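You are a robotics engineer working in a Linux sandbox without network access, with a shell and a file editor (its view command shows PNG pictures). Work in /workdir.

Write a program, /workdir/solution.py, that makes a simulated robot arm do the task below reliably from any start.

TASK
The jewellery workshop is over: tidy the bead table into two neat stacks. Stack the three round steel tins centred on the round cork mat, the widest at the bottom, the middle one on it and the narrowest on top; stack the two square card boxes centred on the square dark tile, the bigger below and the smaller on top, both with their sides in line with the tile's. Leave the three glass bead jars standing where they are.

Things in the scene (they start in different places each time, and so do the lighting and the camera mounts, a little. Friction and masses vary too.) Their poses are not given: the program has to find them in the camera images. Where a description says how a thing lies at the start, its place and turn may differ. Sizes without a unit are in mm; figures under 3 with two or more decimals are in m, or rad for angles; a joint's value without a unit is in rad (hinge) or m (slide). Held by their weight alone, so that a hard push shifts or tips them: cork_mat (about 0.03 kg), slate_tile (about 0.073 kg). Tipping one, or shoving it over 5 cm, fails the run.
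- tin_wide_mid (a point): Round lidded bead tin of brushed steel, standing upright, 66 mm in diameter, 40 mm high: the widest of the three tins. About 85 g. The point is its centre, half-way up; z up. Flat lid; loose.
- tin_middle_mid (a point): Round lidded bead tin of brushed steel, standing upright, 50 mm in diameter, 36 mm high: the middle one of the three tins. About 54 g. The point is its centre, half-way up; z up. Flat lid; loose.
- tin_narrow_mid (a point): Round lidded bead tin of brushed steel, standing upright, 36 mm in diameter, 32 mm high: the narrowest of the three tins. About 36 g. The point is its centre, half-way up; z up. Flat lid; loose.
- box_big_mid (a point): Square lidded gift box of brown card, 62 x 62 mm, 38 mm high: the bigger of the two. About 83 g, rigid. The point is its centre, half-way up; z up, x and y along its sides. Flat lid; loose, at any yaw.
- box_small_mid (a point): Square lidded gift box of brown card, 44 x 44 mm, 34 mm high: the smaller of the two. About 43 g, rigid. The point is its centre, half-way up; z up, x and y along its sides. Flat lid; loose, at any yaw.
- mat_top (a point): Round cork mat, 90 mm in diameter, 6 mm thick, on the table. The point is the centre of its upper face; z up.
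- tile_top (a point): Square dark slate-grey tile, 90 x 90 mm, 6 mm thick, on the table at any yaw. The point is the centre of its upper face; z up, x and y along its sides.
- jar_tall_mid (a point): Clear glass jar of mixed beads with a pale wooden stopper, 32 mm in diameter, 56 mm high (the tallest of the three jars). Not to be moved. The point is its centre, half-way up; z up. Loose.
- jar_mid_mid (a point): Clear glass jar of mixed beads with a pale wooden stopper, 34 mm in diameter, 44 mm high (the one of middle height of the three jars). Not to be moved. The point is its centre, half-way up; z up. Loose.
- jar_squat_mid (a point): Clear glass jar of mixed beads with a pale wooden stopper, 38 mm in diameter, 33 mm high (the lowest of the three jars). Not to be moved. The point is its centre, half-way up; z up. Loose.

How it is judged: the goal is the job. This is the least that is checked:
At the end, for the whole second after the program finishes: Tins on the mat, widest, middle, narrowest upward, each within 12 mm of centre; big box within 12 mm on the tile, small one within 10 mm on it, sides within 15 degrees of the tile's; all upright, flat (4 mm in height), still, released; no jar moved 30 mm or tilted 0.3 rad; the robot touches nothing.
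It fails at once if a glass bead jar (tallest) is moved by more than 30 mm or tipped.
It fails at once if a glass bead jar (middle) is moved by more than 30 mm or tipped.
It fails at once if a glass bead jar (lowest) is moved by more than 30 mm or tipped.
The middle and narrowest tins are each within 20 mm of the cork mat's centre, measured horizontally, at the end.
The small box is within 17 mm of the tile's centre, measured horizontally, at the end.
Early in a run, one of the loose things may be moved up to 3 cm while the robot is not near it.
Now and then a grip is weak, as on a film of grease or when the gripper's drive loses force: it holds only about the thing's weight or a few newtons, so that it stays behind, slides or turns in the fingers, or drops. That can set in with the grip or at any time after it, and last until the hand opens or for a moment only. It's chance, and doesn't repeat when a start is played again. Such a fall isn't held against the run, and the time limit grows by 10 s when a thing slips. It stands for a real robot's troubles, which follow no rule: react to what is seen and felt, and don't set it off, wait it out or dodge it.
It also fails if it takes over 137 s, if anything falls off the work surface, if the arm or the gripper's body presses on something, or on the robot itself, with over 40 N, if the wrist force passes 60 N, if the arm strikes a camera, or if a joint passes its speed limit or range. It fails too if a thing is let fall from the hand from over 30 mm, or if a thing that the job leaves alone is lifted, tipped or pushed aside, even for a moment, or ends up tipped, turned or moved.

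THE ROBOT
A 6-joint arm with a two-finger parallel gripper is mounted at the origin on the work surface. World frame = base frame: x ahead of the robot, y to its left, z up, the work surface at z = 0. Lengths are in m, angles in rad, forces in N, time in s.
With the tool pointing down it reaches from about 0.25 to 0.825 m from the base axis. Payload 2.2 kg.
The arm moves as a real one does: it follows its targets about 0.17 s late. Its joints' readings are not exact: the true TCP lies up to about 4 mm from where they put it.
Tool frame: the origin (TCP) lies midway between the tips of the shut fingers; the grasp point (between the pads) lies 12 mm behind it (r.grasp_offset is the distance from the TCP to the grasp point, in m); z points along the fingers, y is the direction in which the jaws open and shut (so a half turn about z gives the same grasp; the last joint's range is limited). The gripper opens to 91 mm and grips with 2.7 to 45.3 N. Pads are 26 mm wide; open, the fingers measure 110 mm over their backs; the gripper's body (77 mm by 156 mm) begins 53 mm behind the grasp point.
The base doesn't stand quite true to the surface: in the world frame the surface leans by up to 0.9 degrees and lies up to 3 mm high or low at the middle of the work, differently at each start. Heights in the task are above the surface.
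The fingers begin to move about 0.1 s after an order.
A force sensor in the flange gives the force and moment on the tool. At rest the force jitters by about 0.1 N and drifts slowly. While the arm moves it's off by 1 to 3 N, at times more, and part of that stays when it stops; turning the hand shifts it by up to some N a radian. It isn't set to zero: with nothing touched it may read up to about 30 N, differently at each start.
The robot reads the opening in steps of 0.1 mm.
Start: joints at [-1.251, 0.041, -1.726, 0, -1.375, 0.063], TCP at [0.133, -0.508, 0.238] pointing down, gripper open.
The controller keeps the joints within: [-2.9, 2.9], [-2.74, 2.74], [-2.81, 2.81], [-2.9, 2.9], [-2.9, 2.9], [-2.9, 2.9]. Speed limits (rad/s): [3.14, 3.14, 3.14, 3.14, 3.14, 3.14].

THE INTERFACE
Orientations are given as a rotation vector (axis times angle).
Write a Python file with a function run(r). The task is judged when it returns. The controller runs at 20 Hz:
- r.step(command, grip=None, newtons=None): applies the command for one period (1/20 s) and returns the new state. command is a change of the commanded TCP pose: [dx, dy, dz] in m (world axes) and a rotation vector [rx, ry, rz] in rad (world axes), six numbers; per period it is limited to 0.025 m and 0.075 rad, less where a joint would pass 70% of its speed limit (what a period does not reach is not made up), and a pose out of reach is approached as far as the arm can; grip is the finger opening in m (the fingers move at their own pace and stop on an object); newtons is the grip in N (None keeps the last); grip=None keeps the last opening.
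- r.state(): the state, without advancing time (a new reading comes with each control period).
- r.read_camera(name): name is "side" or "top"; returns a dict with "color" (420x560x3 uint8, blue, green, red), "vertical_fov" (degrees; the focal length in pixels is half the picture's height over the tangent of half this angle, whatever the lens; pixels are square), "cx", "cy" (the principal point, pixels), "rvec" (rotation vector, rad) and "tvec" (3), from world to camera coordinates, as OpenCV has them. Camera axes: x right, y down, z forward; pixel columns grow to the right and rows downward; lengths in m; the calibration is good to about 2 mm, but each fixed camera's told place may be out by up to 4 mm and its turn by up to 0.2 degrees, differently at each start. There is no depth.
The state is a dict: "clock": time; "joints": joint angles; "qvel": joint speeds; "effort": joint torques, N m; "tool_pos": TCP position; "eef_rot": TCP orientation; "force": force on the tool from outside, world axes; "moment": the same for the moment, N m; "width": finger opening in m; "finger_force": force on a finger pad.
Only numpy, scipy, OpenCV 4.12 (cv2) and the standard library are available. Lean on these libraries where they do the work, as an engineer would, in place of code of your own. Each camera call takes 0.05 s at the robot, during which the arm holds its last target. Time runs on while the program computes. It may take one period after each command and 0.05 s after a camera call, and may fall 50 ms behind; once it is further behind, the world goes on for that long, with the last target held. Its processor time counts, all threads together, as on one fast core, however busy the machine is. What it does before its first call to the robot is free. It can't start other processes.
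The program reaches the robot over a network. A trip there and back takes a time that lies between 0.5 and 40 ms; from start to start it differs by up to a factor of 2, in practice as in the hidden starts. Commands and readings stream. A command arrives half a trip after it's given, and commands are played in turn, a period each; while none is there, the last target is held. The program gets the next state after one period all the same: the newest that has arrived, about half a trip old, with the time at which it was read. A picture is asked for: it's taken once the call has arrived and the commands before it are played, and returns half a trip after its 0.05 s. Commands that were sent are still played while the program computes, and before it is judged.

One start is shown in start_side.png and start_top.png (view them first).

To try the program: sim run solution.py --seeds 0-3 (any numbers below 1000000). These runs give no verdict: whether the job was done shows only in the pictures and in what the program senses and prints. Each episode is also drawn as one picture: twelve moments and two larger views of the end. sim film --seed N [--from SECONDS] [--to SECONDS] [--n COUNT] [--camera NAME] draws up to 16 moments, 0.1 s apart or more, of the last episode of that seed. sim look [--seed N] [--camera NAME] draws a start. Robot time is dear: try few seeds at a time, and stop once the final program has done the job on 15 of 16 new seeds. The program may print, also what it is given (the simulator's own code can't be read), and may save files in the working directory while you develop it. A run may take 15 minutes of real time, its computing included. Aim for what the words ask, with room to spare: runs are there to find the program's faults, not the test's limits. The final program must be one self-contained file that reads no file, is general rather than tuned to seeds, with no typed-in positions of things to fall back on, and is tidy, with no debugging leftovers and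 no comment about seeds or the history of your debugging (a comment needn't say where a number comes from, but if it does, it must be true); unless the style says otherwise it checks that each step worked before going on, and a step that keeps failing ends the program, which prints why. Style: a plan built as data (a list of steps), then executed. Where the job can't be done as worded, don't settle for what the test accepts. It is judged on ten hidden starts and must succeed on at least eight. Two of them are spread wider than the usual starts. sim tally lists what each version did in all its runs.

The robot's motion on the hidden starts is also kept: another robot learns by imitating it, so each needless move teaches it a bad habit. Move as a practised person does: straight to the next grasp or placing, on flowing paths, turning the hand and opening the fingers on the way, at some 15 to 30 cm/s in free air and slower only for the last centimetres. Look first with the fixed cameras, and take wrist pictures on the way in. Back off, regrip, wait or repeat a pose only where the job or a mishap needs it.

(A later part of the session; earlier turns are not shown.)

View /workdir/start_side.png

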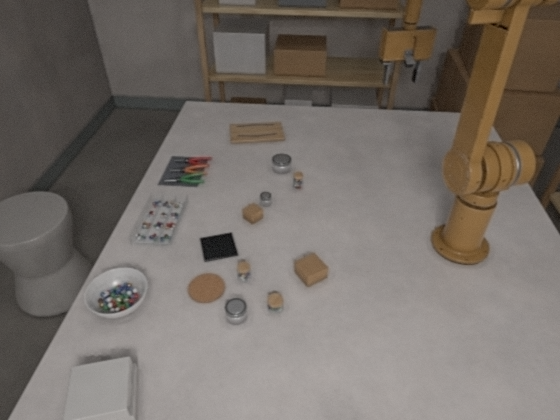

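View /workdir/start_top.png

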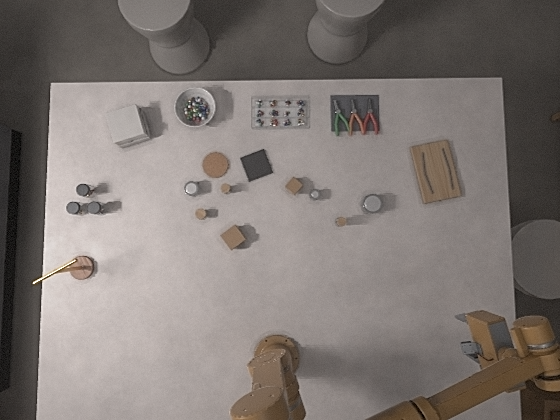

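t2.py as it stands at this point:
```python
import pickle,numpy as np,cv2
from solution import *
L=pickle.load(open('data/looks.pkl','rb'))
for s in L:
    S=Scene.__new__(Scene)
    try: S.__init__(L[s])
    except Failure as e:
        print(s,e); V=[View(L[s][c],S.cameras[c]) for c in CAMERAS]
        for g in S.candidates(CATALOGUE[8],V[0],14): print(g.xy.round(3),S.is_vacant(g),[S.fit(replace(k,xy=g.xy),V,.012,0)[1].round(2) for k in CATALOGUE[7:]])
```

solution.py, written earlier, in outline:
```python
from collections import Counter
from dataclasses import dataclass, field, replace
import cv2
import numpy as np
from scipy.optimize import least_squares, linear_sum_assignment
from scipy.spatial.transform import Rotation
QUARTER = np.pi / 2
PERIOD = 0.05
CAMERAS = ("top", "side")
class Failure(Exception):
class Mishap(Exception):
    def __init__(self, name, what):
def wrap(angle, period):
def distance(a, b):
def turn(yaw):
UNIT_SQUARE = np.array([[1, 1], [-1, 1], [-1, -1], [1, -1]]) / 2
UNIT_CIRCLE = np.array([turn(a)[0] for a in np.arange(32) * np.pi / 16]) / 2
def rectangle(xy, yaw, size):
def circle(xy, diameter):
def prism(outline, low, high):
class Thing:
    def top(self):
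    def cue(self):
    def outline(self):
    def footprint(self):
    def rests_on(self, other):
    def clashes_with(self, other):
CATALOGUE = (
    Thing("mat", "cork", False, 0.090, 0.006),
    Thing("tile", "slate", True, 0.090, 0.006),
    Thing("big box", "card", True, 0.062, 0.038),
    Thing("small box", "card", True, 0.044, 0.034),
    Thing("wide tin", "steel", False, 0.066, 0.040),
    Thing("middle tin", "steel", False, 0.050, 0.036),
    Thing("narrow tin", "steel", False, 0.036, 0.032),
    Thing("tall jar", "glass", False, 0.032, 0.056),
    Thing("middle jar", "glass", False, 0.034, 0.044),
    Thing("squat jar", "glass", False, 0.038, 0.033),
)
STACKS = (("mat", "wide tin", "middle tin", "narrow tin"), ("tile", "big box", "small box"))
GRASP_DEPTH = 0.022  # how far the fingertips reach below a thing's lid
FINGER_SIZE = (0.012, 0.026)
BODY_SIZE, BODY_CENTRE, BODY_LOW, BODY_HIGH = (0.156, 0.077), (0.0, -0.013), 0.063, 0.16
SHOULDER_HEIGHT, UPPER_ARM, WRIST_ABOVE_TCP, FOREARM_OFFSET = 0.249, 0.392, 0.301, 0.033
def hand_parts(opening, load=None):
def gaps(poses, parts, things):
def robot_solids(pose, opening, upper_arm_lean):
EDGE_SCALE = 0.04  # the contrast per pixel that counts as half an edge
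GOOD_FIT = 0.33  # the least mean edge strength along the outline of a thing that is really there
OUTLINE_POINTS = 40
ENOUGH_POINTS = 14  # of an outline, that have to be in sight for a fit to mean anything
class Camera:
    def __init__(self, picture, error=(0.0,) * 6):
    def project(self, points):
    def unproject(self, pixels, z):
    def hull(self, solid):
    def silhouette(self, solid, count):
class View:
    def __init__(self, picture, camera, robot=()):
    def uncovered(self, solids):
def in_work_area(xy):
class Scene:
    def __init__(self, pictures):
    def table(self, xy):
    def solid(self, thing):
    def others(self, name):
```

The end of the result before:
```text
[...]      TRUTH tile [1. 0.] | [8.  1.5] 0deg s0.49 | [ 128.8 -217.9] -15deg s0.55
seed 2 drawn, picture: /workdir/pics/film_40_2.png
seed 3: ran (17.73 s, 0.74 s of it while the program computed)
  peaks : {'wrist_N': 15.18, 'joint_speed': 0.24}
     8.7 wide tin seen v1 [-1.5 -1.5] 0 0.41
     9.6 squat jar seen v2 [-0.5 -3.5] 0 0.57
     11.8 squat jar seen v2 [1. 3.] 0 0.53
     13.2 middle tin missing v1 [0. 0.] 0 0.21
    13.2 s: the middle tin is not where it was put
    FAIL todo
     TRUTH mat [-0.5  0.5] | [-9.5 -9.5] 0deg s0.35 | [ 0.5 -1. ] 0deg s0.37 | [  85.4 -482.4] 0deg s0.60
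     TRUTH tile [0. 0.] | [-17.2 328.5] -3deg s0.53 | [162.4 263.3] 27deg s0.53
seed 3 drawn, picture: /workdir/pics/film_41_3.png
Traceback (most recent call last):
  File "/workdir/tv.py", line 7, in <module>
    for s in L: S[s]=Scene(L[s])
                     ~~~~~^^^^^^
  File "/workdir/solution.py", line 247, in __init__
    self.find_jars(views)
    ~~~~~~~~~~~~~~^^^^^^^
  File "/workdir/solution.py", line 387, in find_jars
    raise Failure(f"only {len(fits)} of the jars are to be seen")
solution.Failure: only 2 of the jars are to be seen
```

```bash
cd /workdir; python3 t2.py; cat > rp.py <<'E'
import pickle,sys,numpy as np,cv2
from solution import *
class St:
    def __init__(s,x): s.x=x
    def state(s): return s.x
def load(seed):
    log,pics=pickle.load(open(f'data/run_{seed}.pkl','rb'))
    S=Scene({n:p for n,p,_,_ in pics[:2]})
    return S,log,[(n,p,s,{k:Thing(**v) for k,v in t.items()},Arm(St(s)).pose) for n,p,s,t in pics[2:]]
def crop(p,cam,X,solids=(),w=32,f=5):
    c=np.rint(cam.project(X))
    im=cv2.resize(cv2.getRectSubPix(p['color'],(2*w-1,2*w-1),tuple(map(float,c))),None,fx=f,fy=f,interpolation=cv2.INTER_CUBIC)
    im=cv2.convertScaleAbs(im,alpha=1.5,beta=-20)
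    for so in solids:
        for q in cam.silhouette(so,50)[0]: cv2.circle(im,tuple(np.rint((q-c+w-.5)*f-.5).astype(int).tolist()),1,(0,0,255),-1)
    return im
def sheet(T,n=6):
    T=T+[T[0]*0]*(-len(T)%n); cv2.imwrite('v.png',np.vstack([np.hstack(T[i:i+n]) for i in range(0,len(T),n)]))
if __name__=='__main__':
    T=[]
    for seed in sys.argv[1:]:
        S,log,pics=load(seed)
        for n,p,s,t,pose in pics[:-2]:
            if n=='side': T.append(crop(p,S.cameras[n],pose[:3]+[0,0,.02],robot_solids(pose,s['width'],0)[:3]))
        for n,p,s,t,pose in pics[-2:]: T.append(crop(p,S.cameras[n],np.r_[t['mat'].xy,.04]))
    sheet(T)
E
python3 rp.py 3 2 0
```

View /workdir/v.png

```text
15 only 2 of the jars are to be seen
[0.595 0.133] False [np.float64(0.48), np.float64(0.52), np.float64(0.46)]
[0.494 0.193] True [np.float64(0.25), np.float64(0.37), np.float64(0.52)]
[ 0.451 -0.221] True [np.float64(0.37), np.float64(0.51), np.float64(0.46)]
[0.398 0.214] False [np.float64(0.34), np.float64(0.3), np.float64(0.33)]
[ 0.131 -0.705] True [np.float64(0.19), np.float64(0.16), np.float64(0.14)]
[0.296 0.711] True [np.float64(0.26), np.float64(0.25), np.float64(0.22)]
[ 0.538 -0.593] True [np.float64(0.13), np.float64(0.13), np.float64(0.17)]
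[ 0.52  -0.495] True [np.float64(0.16), np.float64(0.16), np.float64(0.17)]
[ 0.663 -0.225] False [np.float64(0.28), np.float64(0.32), np.float64(0.31)]
[ 0.135 -0.621] True [np.float64(0.12), np.float64(0.12), np.float64(0.12)]
[ 0.751 -0.251] True [np.float64(0.21), np.float64(0.29), np.float64(0.22)]
[ 0.65  -0.254] False [np.float64(0.24), np.float64(0.35), np.float64(0.3)]
[0.294 0.618] True [np.float64(0.22), np.float64(0.22), np.float64(0.22)]
[ 0.626 -0.211] False [np.float64(0.26), np.float64(0.25), np.float64(0.27)]
```

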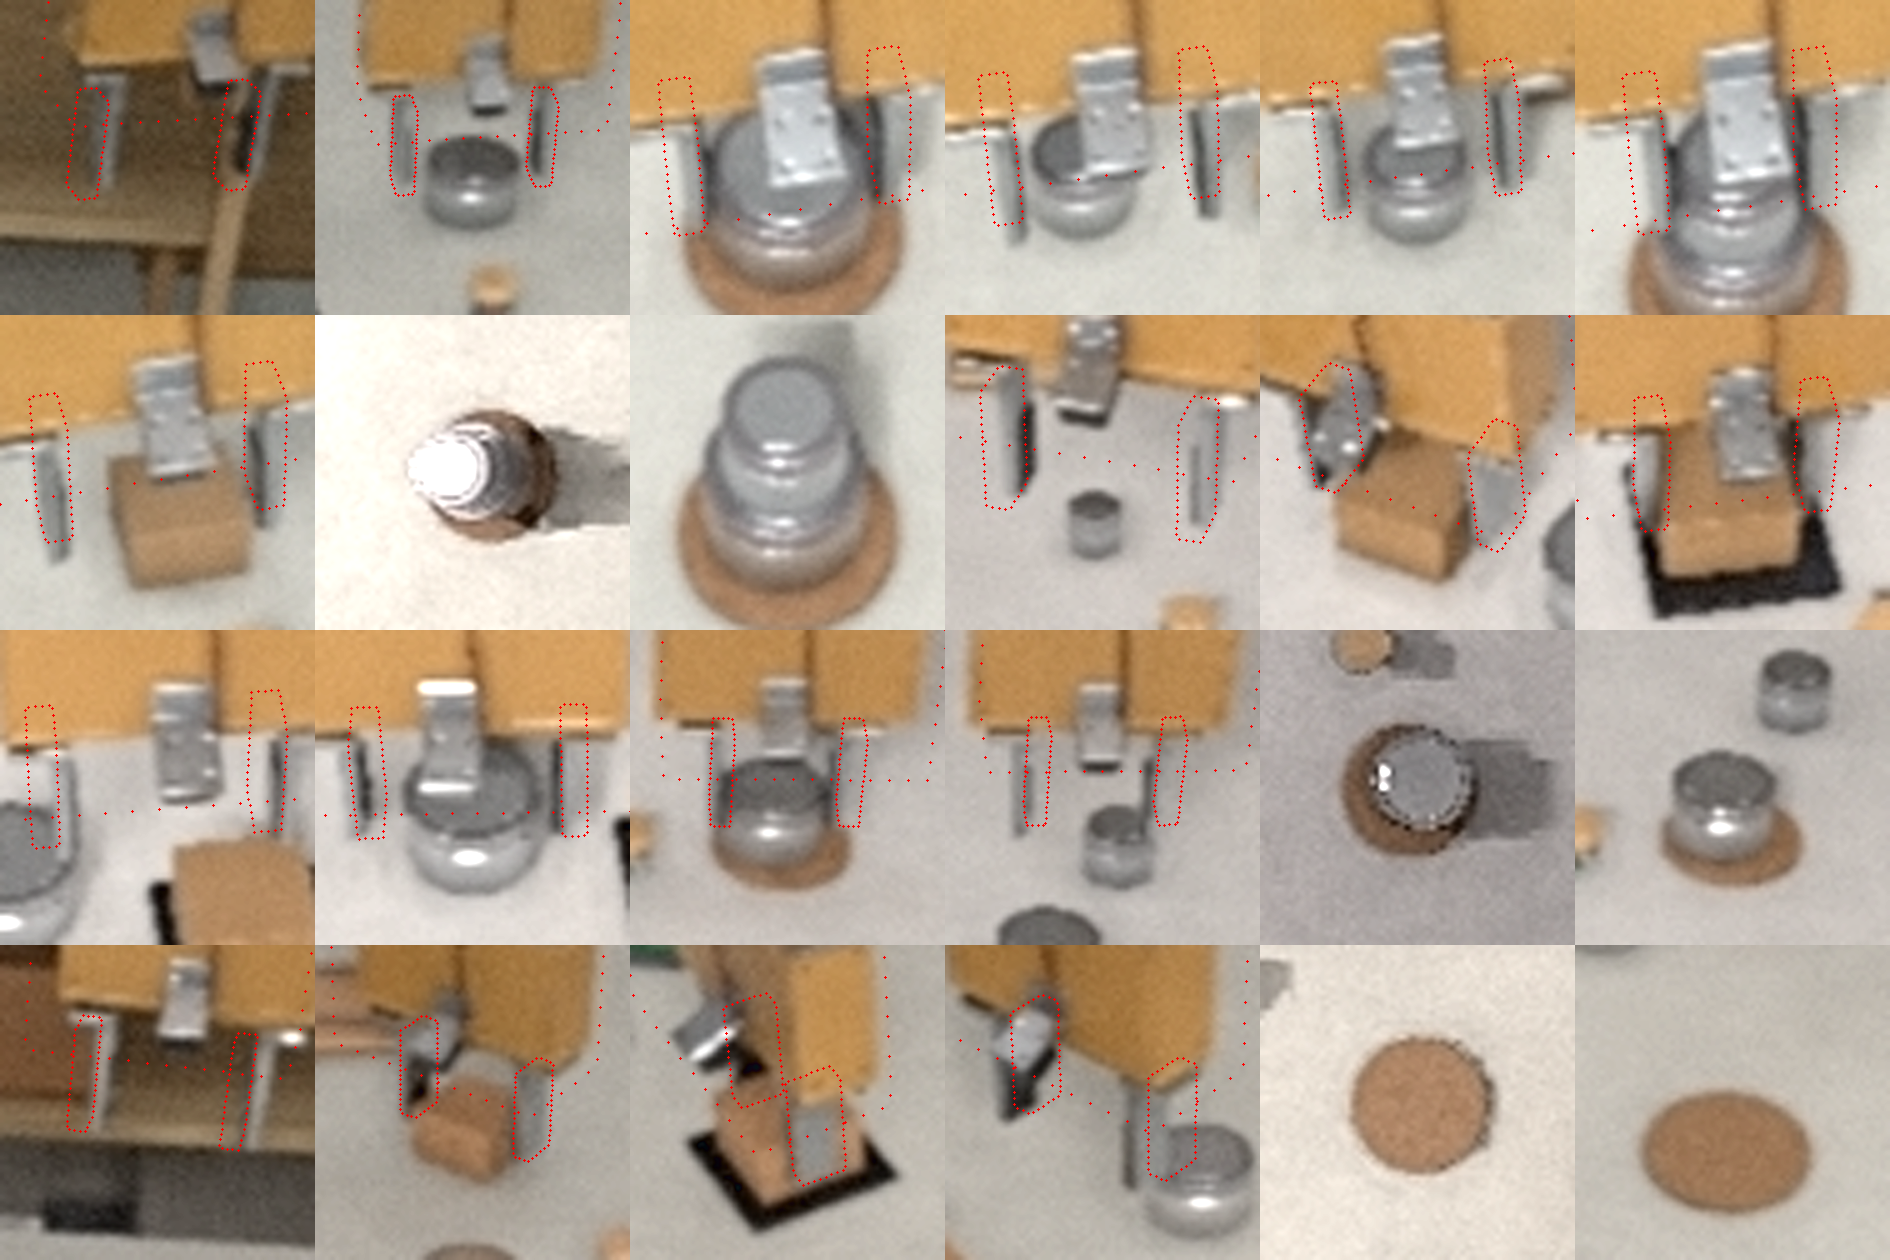

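```bash
cd /workdir; cat > rb.py <<'E'
from rp import *
T=[]
for seed in (0,1,2,3):
    S,log,pics=load(seed)
    for i,(n,p,s,t,pose) in enumerate(pics[:-2]):
        if n=='top' and len(T)<24:
            for n,p,s,t,pose in pics[i:i+2]:
                T.append(crop(p,S.cameras[n],pose[:3]+[0,0,.13],[prism(rectangle(pose[:2],pose[3],(.156,.042)),pose[2]+.072,pose[2]+.165)]+robot_solids(pose,.08,s['joints'][1])[3:],w=54,f=3))
sheet(T)
L=pickle.load(open('data/looks.pkl','rb'));S=Scene.__new__(Scene)
try:S.__init__(L[15])
except Failure: print({k:t.xy.round(3) for k,t in S.things.items()})
E
python3 rb.py
```

View /workdir/v.png

```text
{'mat': array([0.619, 0.228]), 'tile': array([0.505, 0.01 ]), 'big box': array([ 0.643, -0.236]), 'small box': array([0.397, 0.212]), 'wide tin': array([ 0.574, -0.323]), 'middle tin': array([ 0.516, -0.152]), 'narrow tin': array([0.597, 0.127])}
```

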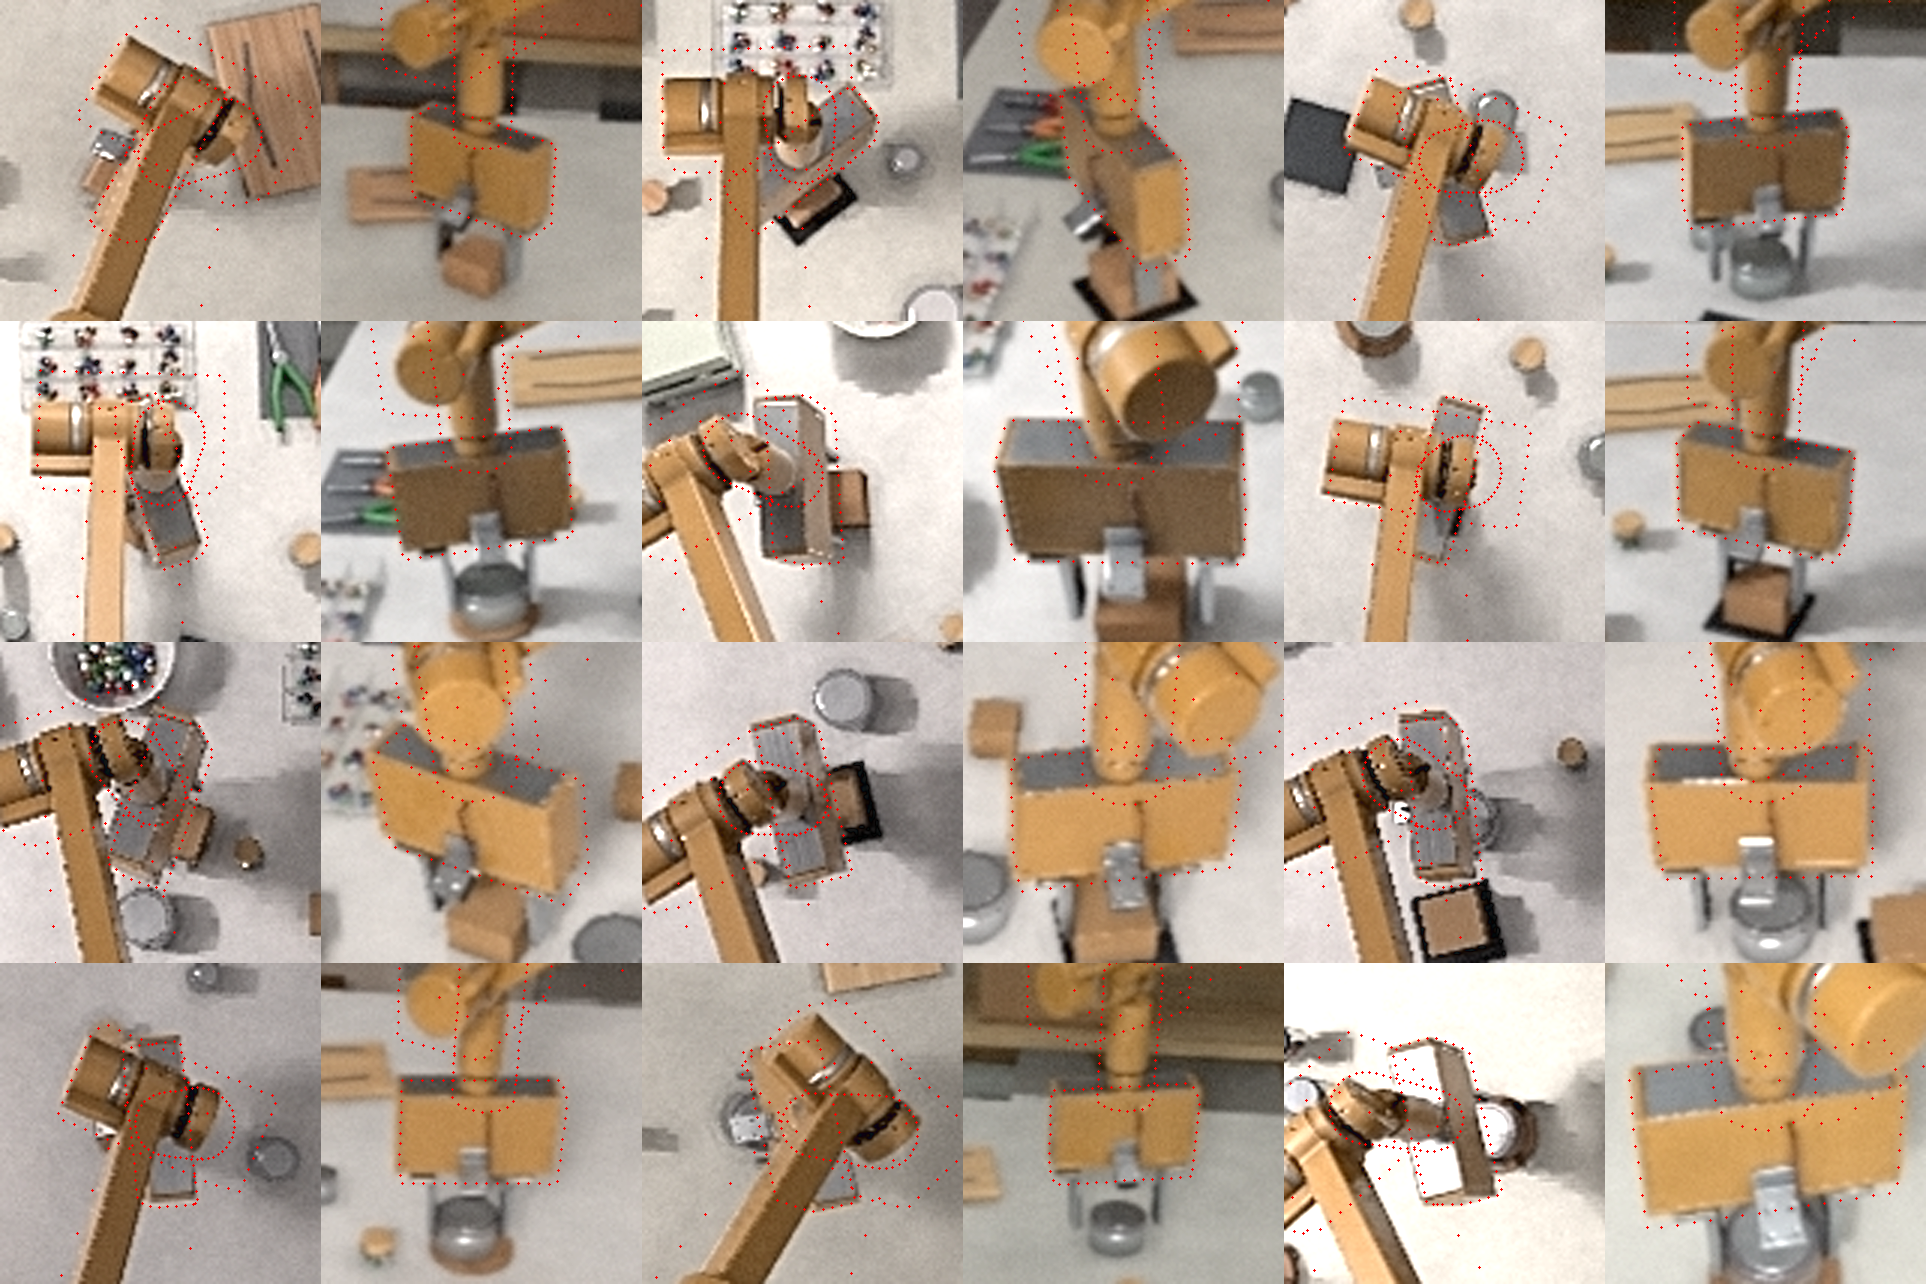

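```bash
cd /workdir; cat > hb.py <<'E'
from rp import *
np.set_printoptions(precision=1,suppress=True,linewidth=170)
def arm_solids(pose,lean):
    xy,z,yaw=pose[:2],pose[2],pose[3]
    heading = np.arctan2(xy[1], xy[0]) + FOREARM_OFFSET / np.linalg.norm(xy)
    wrist, wrist_z = xy + turn(heading) @ [0, FOREARM_OFFSET], z + WRIST_ABOVE_TCP
    elbow = turn(heading) @ [UPPER_ARM * np.sin(lean), 0]; elbow_z = SHOULDER_HEIGHT + UPPER_ARM * np.cos(lean)
    return [prism(rectangle(xy+turn(yaw)@[0,-.04],yaw,(.028,.036)),z+.06,z+.095),prism(circle(xy,.044),z+.165,wrist_z),
        prism(rectangle(xy+turn(heading)@[0,.038], heading, (0.064, 0.125)), wrist_z - 0.028, wrist_z + 0.028),
        np.vstack([prism(rectangle(wrist, heading, 0.03), wrist_z - 0.02, wrist_z + 0.02),prism(rectangle(elbow, heading, 0.07), elbow_z - 0.04, elbow_z + 0.04)])]
D=[]
for seed in (0,1,2,3):
    S,log,pics=load(seed)
    for i,(n,p,s,t,pose) in enumerate(pics[:-2]):
        if n=='top':
            ts=np.array([l[2]['clock'] for l in log]);P=np.array([l[2]['tool_pos'] for l in log]); k=np.searchsorted(ts,pics[i+1][2]['clock']+1e-4)
            V=[View(p,S.cameras[n],arm_solids(pose,s['joints'][1])) for n,p,s,t,pose in pics[i:i+2]]
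            D.append((seed,V,[v.uncovered([]) for v in V],[pics[i][4],pics[i+1][4]]))
            if seed==0: print(ts[k-1],s['clock'],pics[i+1][2]['clock'],ts[k],P[k-1]*1e3,pose[:3]*1e3,pics[i+1][4][:3]*1e3,P[k]*1e3)
def fit(d,x):
    b=np.zeros(3)
    for n,pitch in ((6,.002),(4,.0005)):
        t=np.arange(-n,n+1)*pitch; sh=b+np.stack(np.meshgrid(t,t,t),-1).reshape(-1,3); tot=0;per=[]
        for v,m,pose in zip(*d[1:]):
            z=pose[2];a,na=v.camera.silhouette(prism(rectangle(pose[:2],pose[3],x[:2]),z+x[2],z+x[3]),100)
            c,nc=v.camera.silhouette(prism(rectangle(pose[:2],pose[3],x[4:6]),z+x[3],z+x[3]),60)
            mid=pose[:3]+[0,0,.13]; px=(np.r_[a,c]+(v.camera.project(mid+sh)-v.camera.project(mid))[:,None]).astype(np.float32); nx,ny=np.r_[na,-nc].T
            gx,gy=cv2.split(cv2.remap(v.edges['brown'],px,None,1)); ac=np.maximum(gx*nx+gy*ny-.7*abs(gx*ny-gy*nx),0); vis=cv2.remap(m,px,None,0)[len(px)//2]
            per.append(((vis*ac/(ac+.04)).sum(1),vis.sum())); tot=tot+per[-1][0]
        j=tot.argmax(); b=sh[j]
    return b,tot[j],[(round(float(p[j]/max(n,1)),2),int(n)) for p,n in per]
x=np.array([.156,.042,.072,.165,.146,.034])
for it in range(2):
  for i in range(6):
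    c=[x+np.eye(6)[i]*d for d in (-.003,-.002,-.001,0,.001,.002,.003)]; sc=[np.mean([ (lambda f:f[1]/(f[2][0][1]+f[2][1][1]))(fit(d,y)) for d in D]) for y in c]; x=c[np.argmax(sc)]
  print(x*1e3)
for d in D:
    b,s,p=fit(d,x); print(d[0],d[3][0]*[1e3,1e3,1e3,57.3],b*1e3,p)
E
python3 hb.py; python3 -c "
import cv2,numpy as np
cv2.imwrite('v.png',np.hstack([cv2.resize(cv2.imread('looks/top_15.png')[170:290,110:250],None,fx=6,fy=6,interpolation=2),cv2.resize(cv2.imread('looks/side_15.png')[290:410,210:350],None,fx=6,fy=6,interpolation=2)]))"
```

View /workdir/v.png

```text
3.7167 3.775 3.8333 3.9333 [ 536.3 -363.7   17.3] [ 536.3 -363.7   14.7] [ 536.4 -363.8   13.6] [ 536.8 -364.    13.2]
6.7833 6.8417 6.9 6.95 [659.8 -19.6  21.9] [660.  -19.5  21.9] [659.9 -19.5  21.5] [659.7 -19.5  21.4]
[158.  41.  75. 163. 143.  35.]
[158.  44.  75. 162. 140.  34.]
0 [ 536.3 -363.7   14.7 -208.9] [ 2.5 -3.5  3. ] [(0.22, 11), (0.44, 105)]
0 [ 660.   -19.5   21.9 -231.9] [1.5 2.  6. ] [(0.35, 54), (0.4, 92)]
1 [ 433.9 -230.3   23.5 -165.7] [0.  7.5 9.5] [(0.31, 15), (0.35, 111)]
1 [ 655.6  -63.8   23.  -162.4] [-0.5  7.5  8.5] [(0.36, 32), (0.35, 116)]
1 [ 591.9  323.2   20.9 -176.6] [-1.5  6.5 12.5] [(0.34, 77), (0.41, 107)]
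1 [ 458.4 -120.2   27.2 -197.3] [0.  5.5 8. ] [(0.42, 27), (0.43, 114)]
2 [ 651.4  194.    20.9 -197.3] [ 5.   4.  11.5] [(0.32, 67), (0.49, 104)]
2 [ 428.7  241.1   25.7 -165. ] [3.5 3.5 7.5] [(0.37, 99), (0.49, 101)]
2 [ 548.5  230.1   24.2 -172.3] [ 4.5  4.  11.5] [(0.47, 75), (0.54, 103)]
2 [ 406.7 -202.8   22.8 -173.8] [6.  2.  8.5] [(0.36, 36), (0.43, 115)]
3 [ 367.1 -419.    22.3 -167.4] [-0.5 -2.5  6. ] [(0.47, 9), (0.43, 112)]
3 [ 467.4  399.2   29.6 -164.1] [-1.5  1.  10. ] [(0.49, 104), (0.56, 95)]
3 [ 531.   211.6   16.2 -163.8] [ 0.5  2.  11.5] [(0.44, 86), (0.47, 106)]
3 [ 466.7  398.8   60.5 -164.1] [-1.5  1.  10. ] [(0.47, 107), (0.58, 99)]
```

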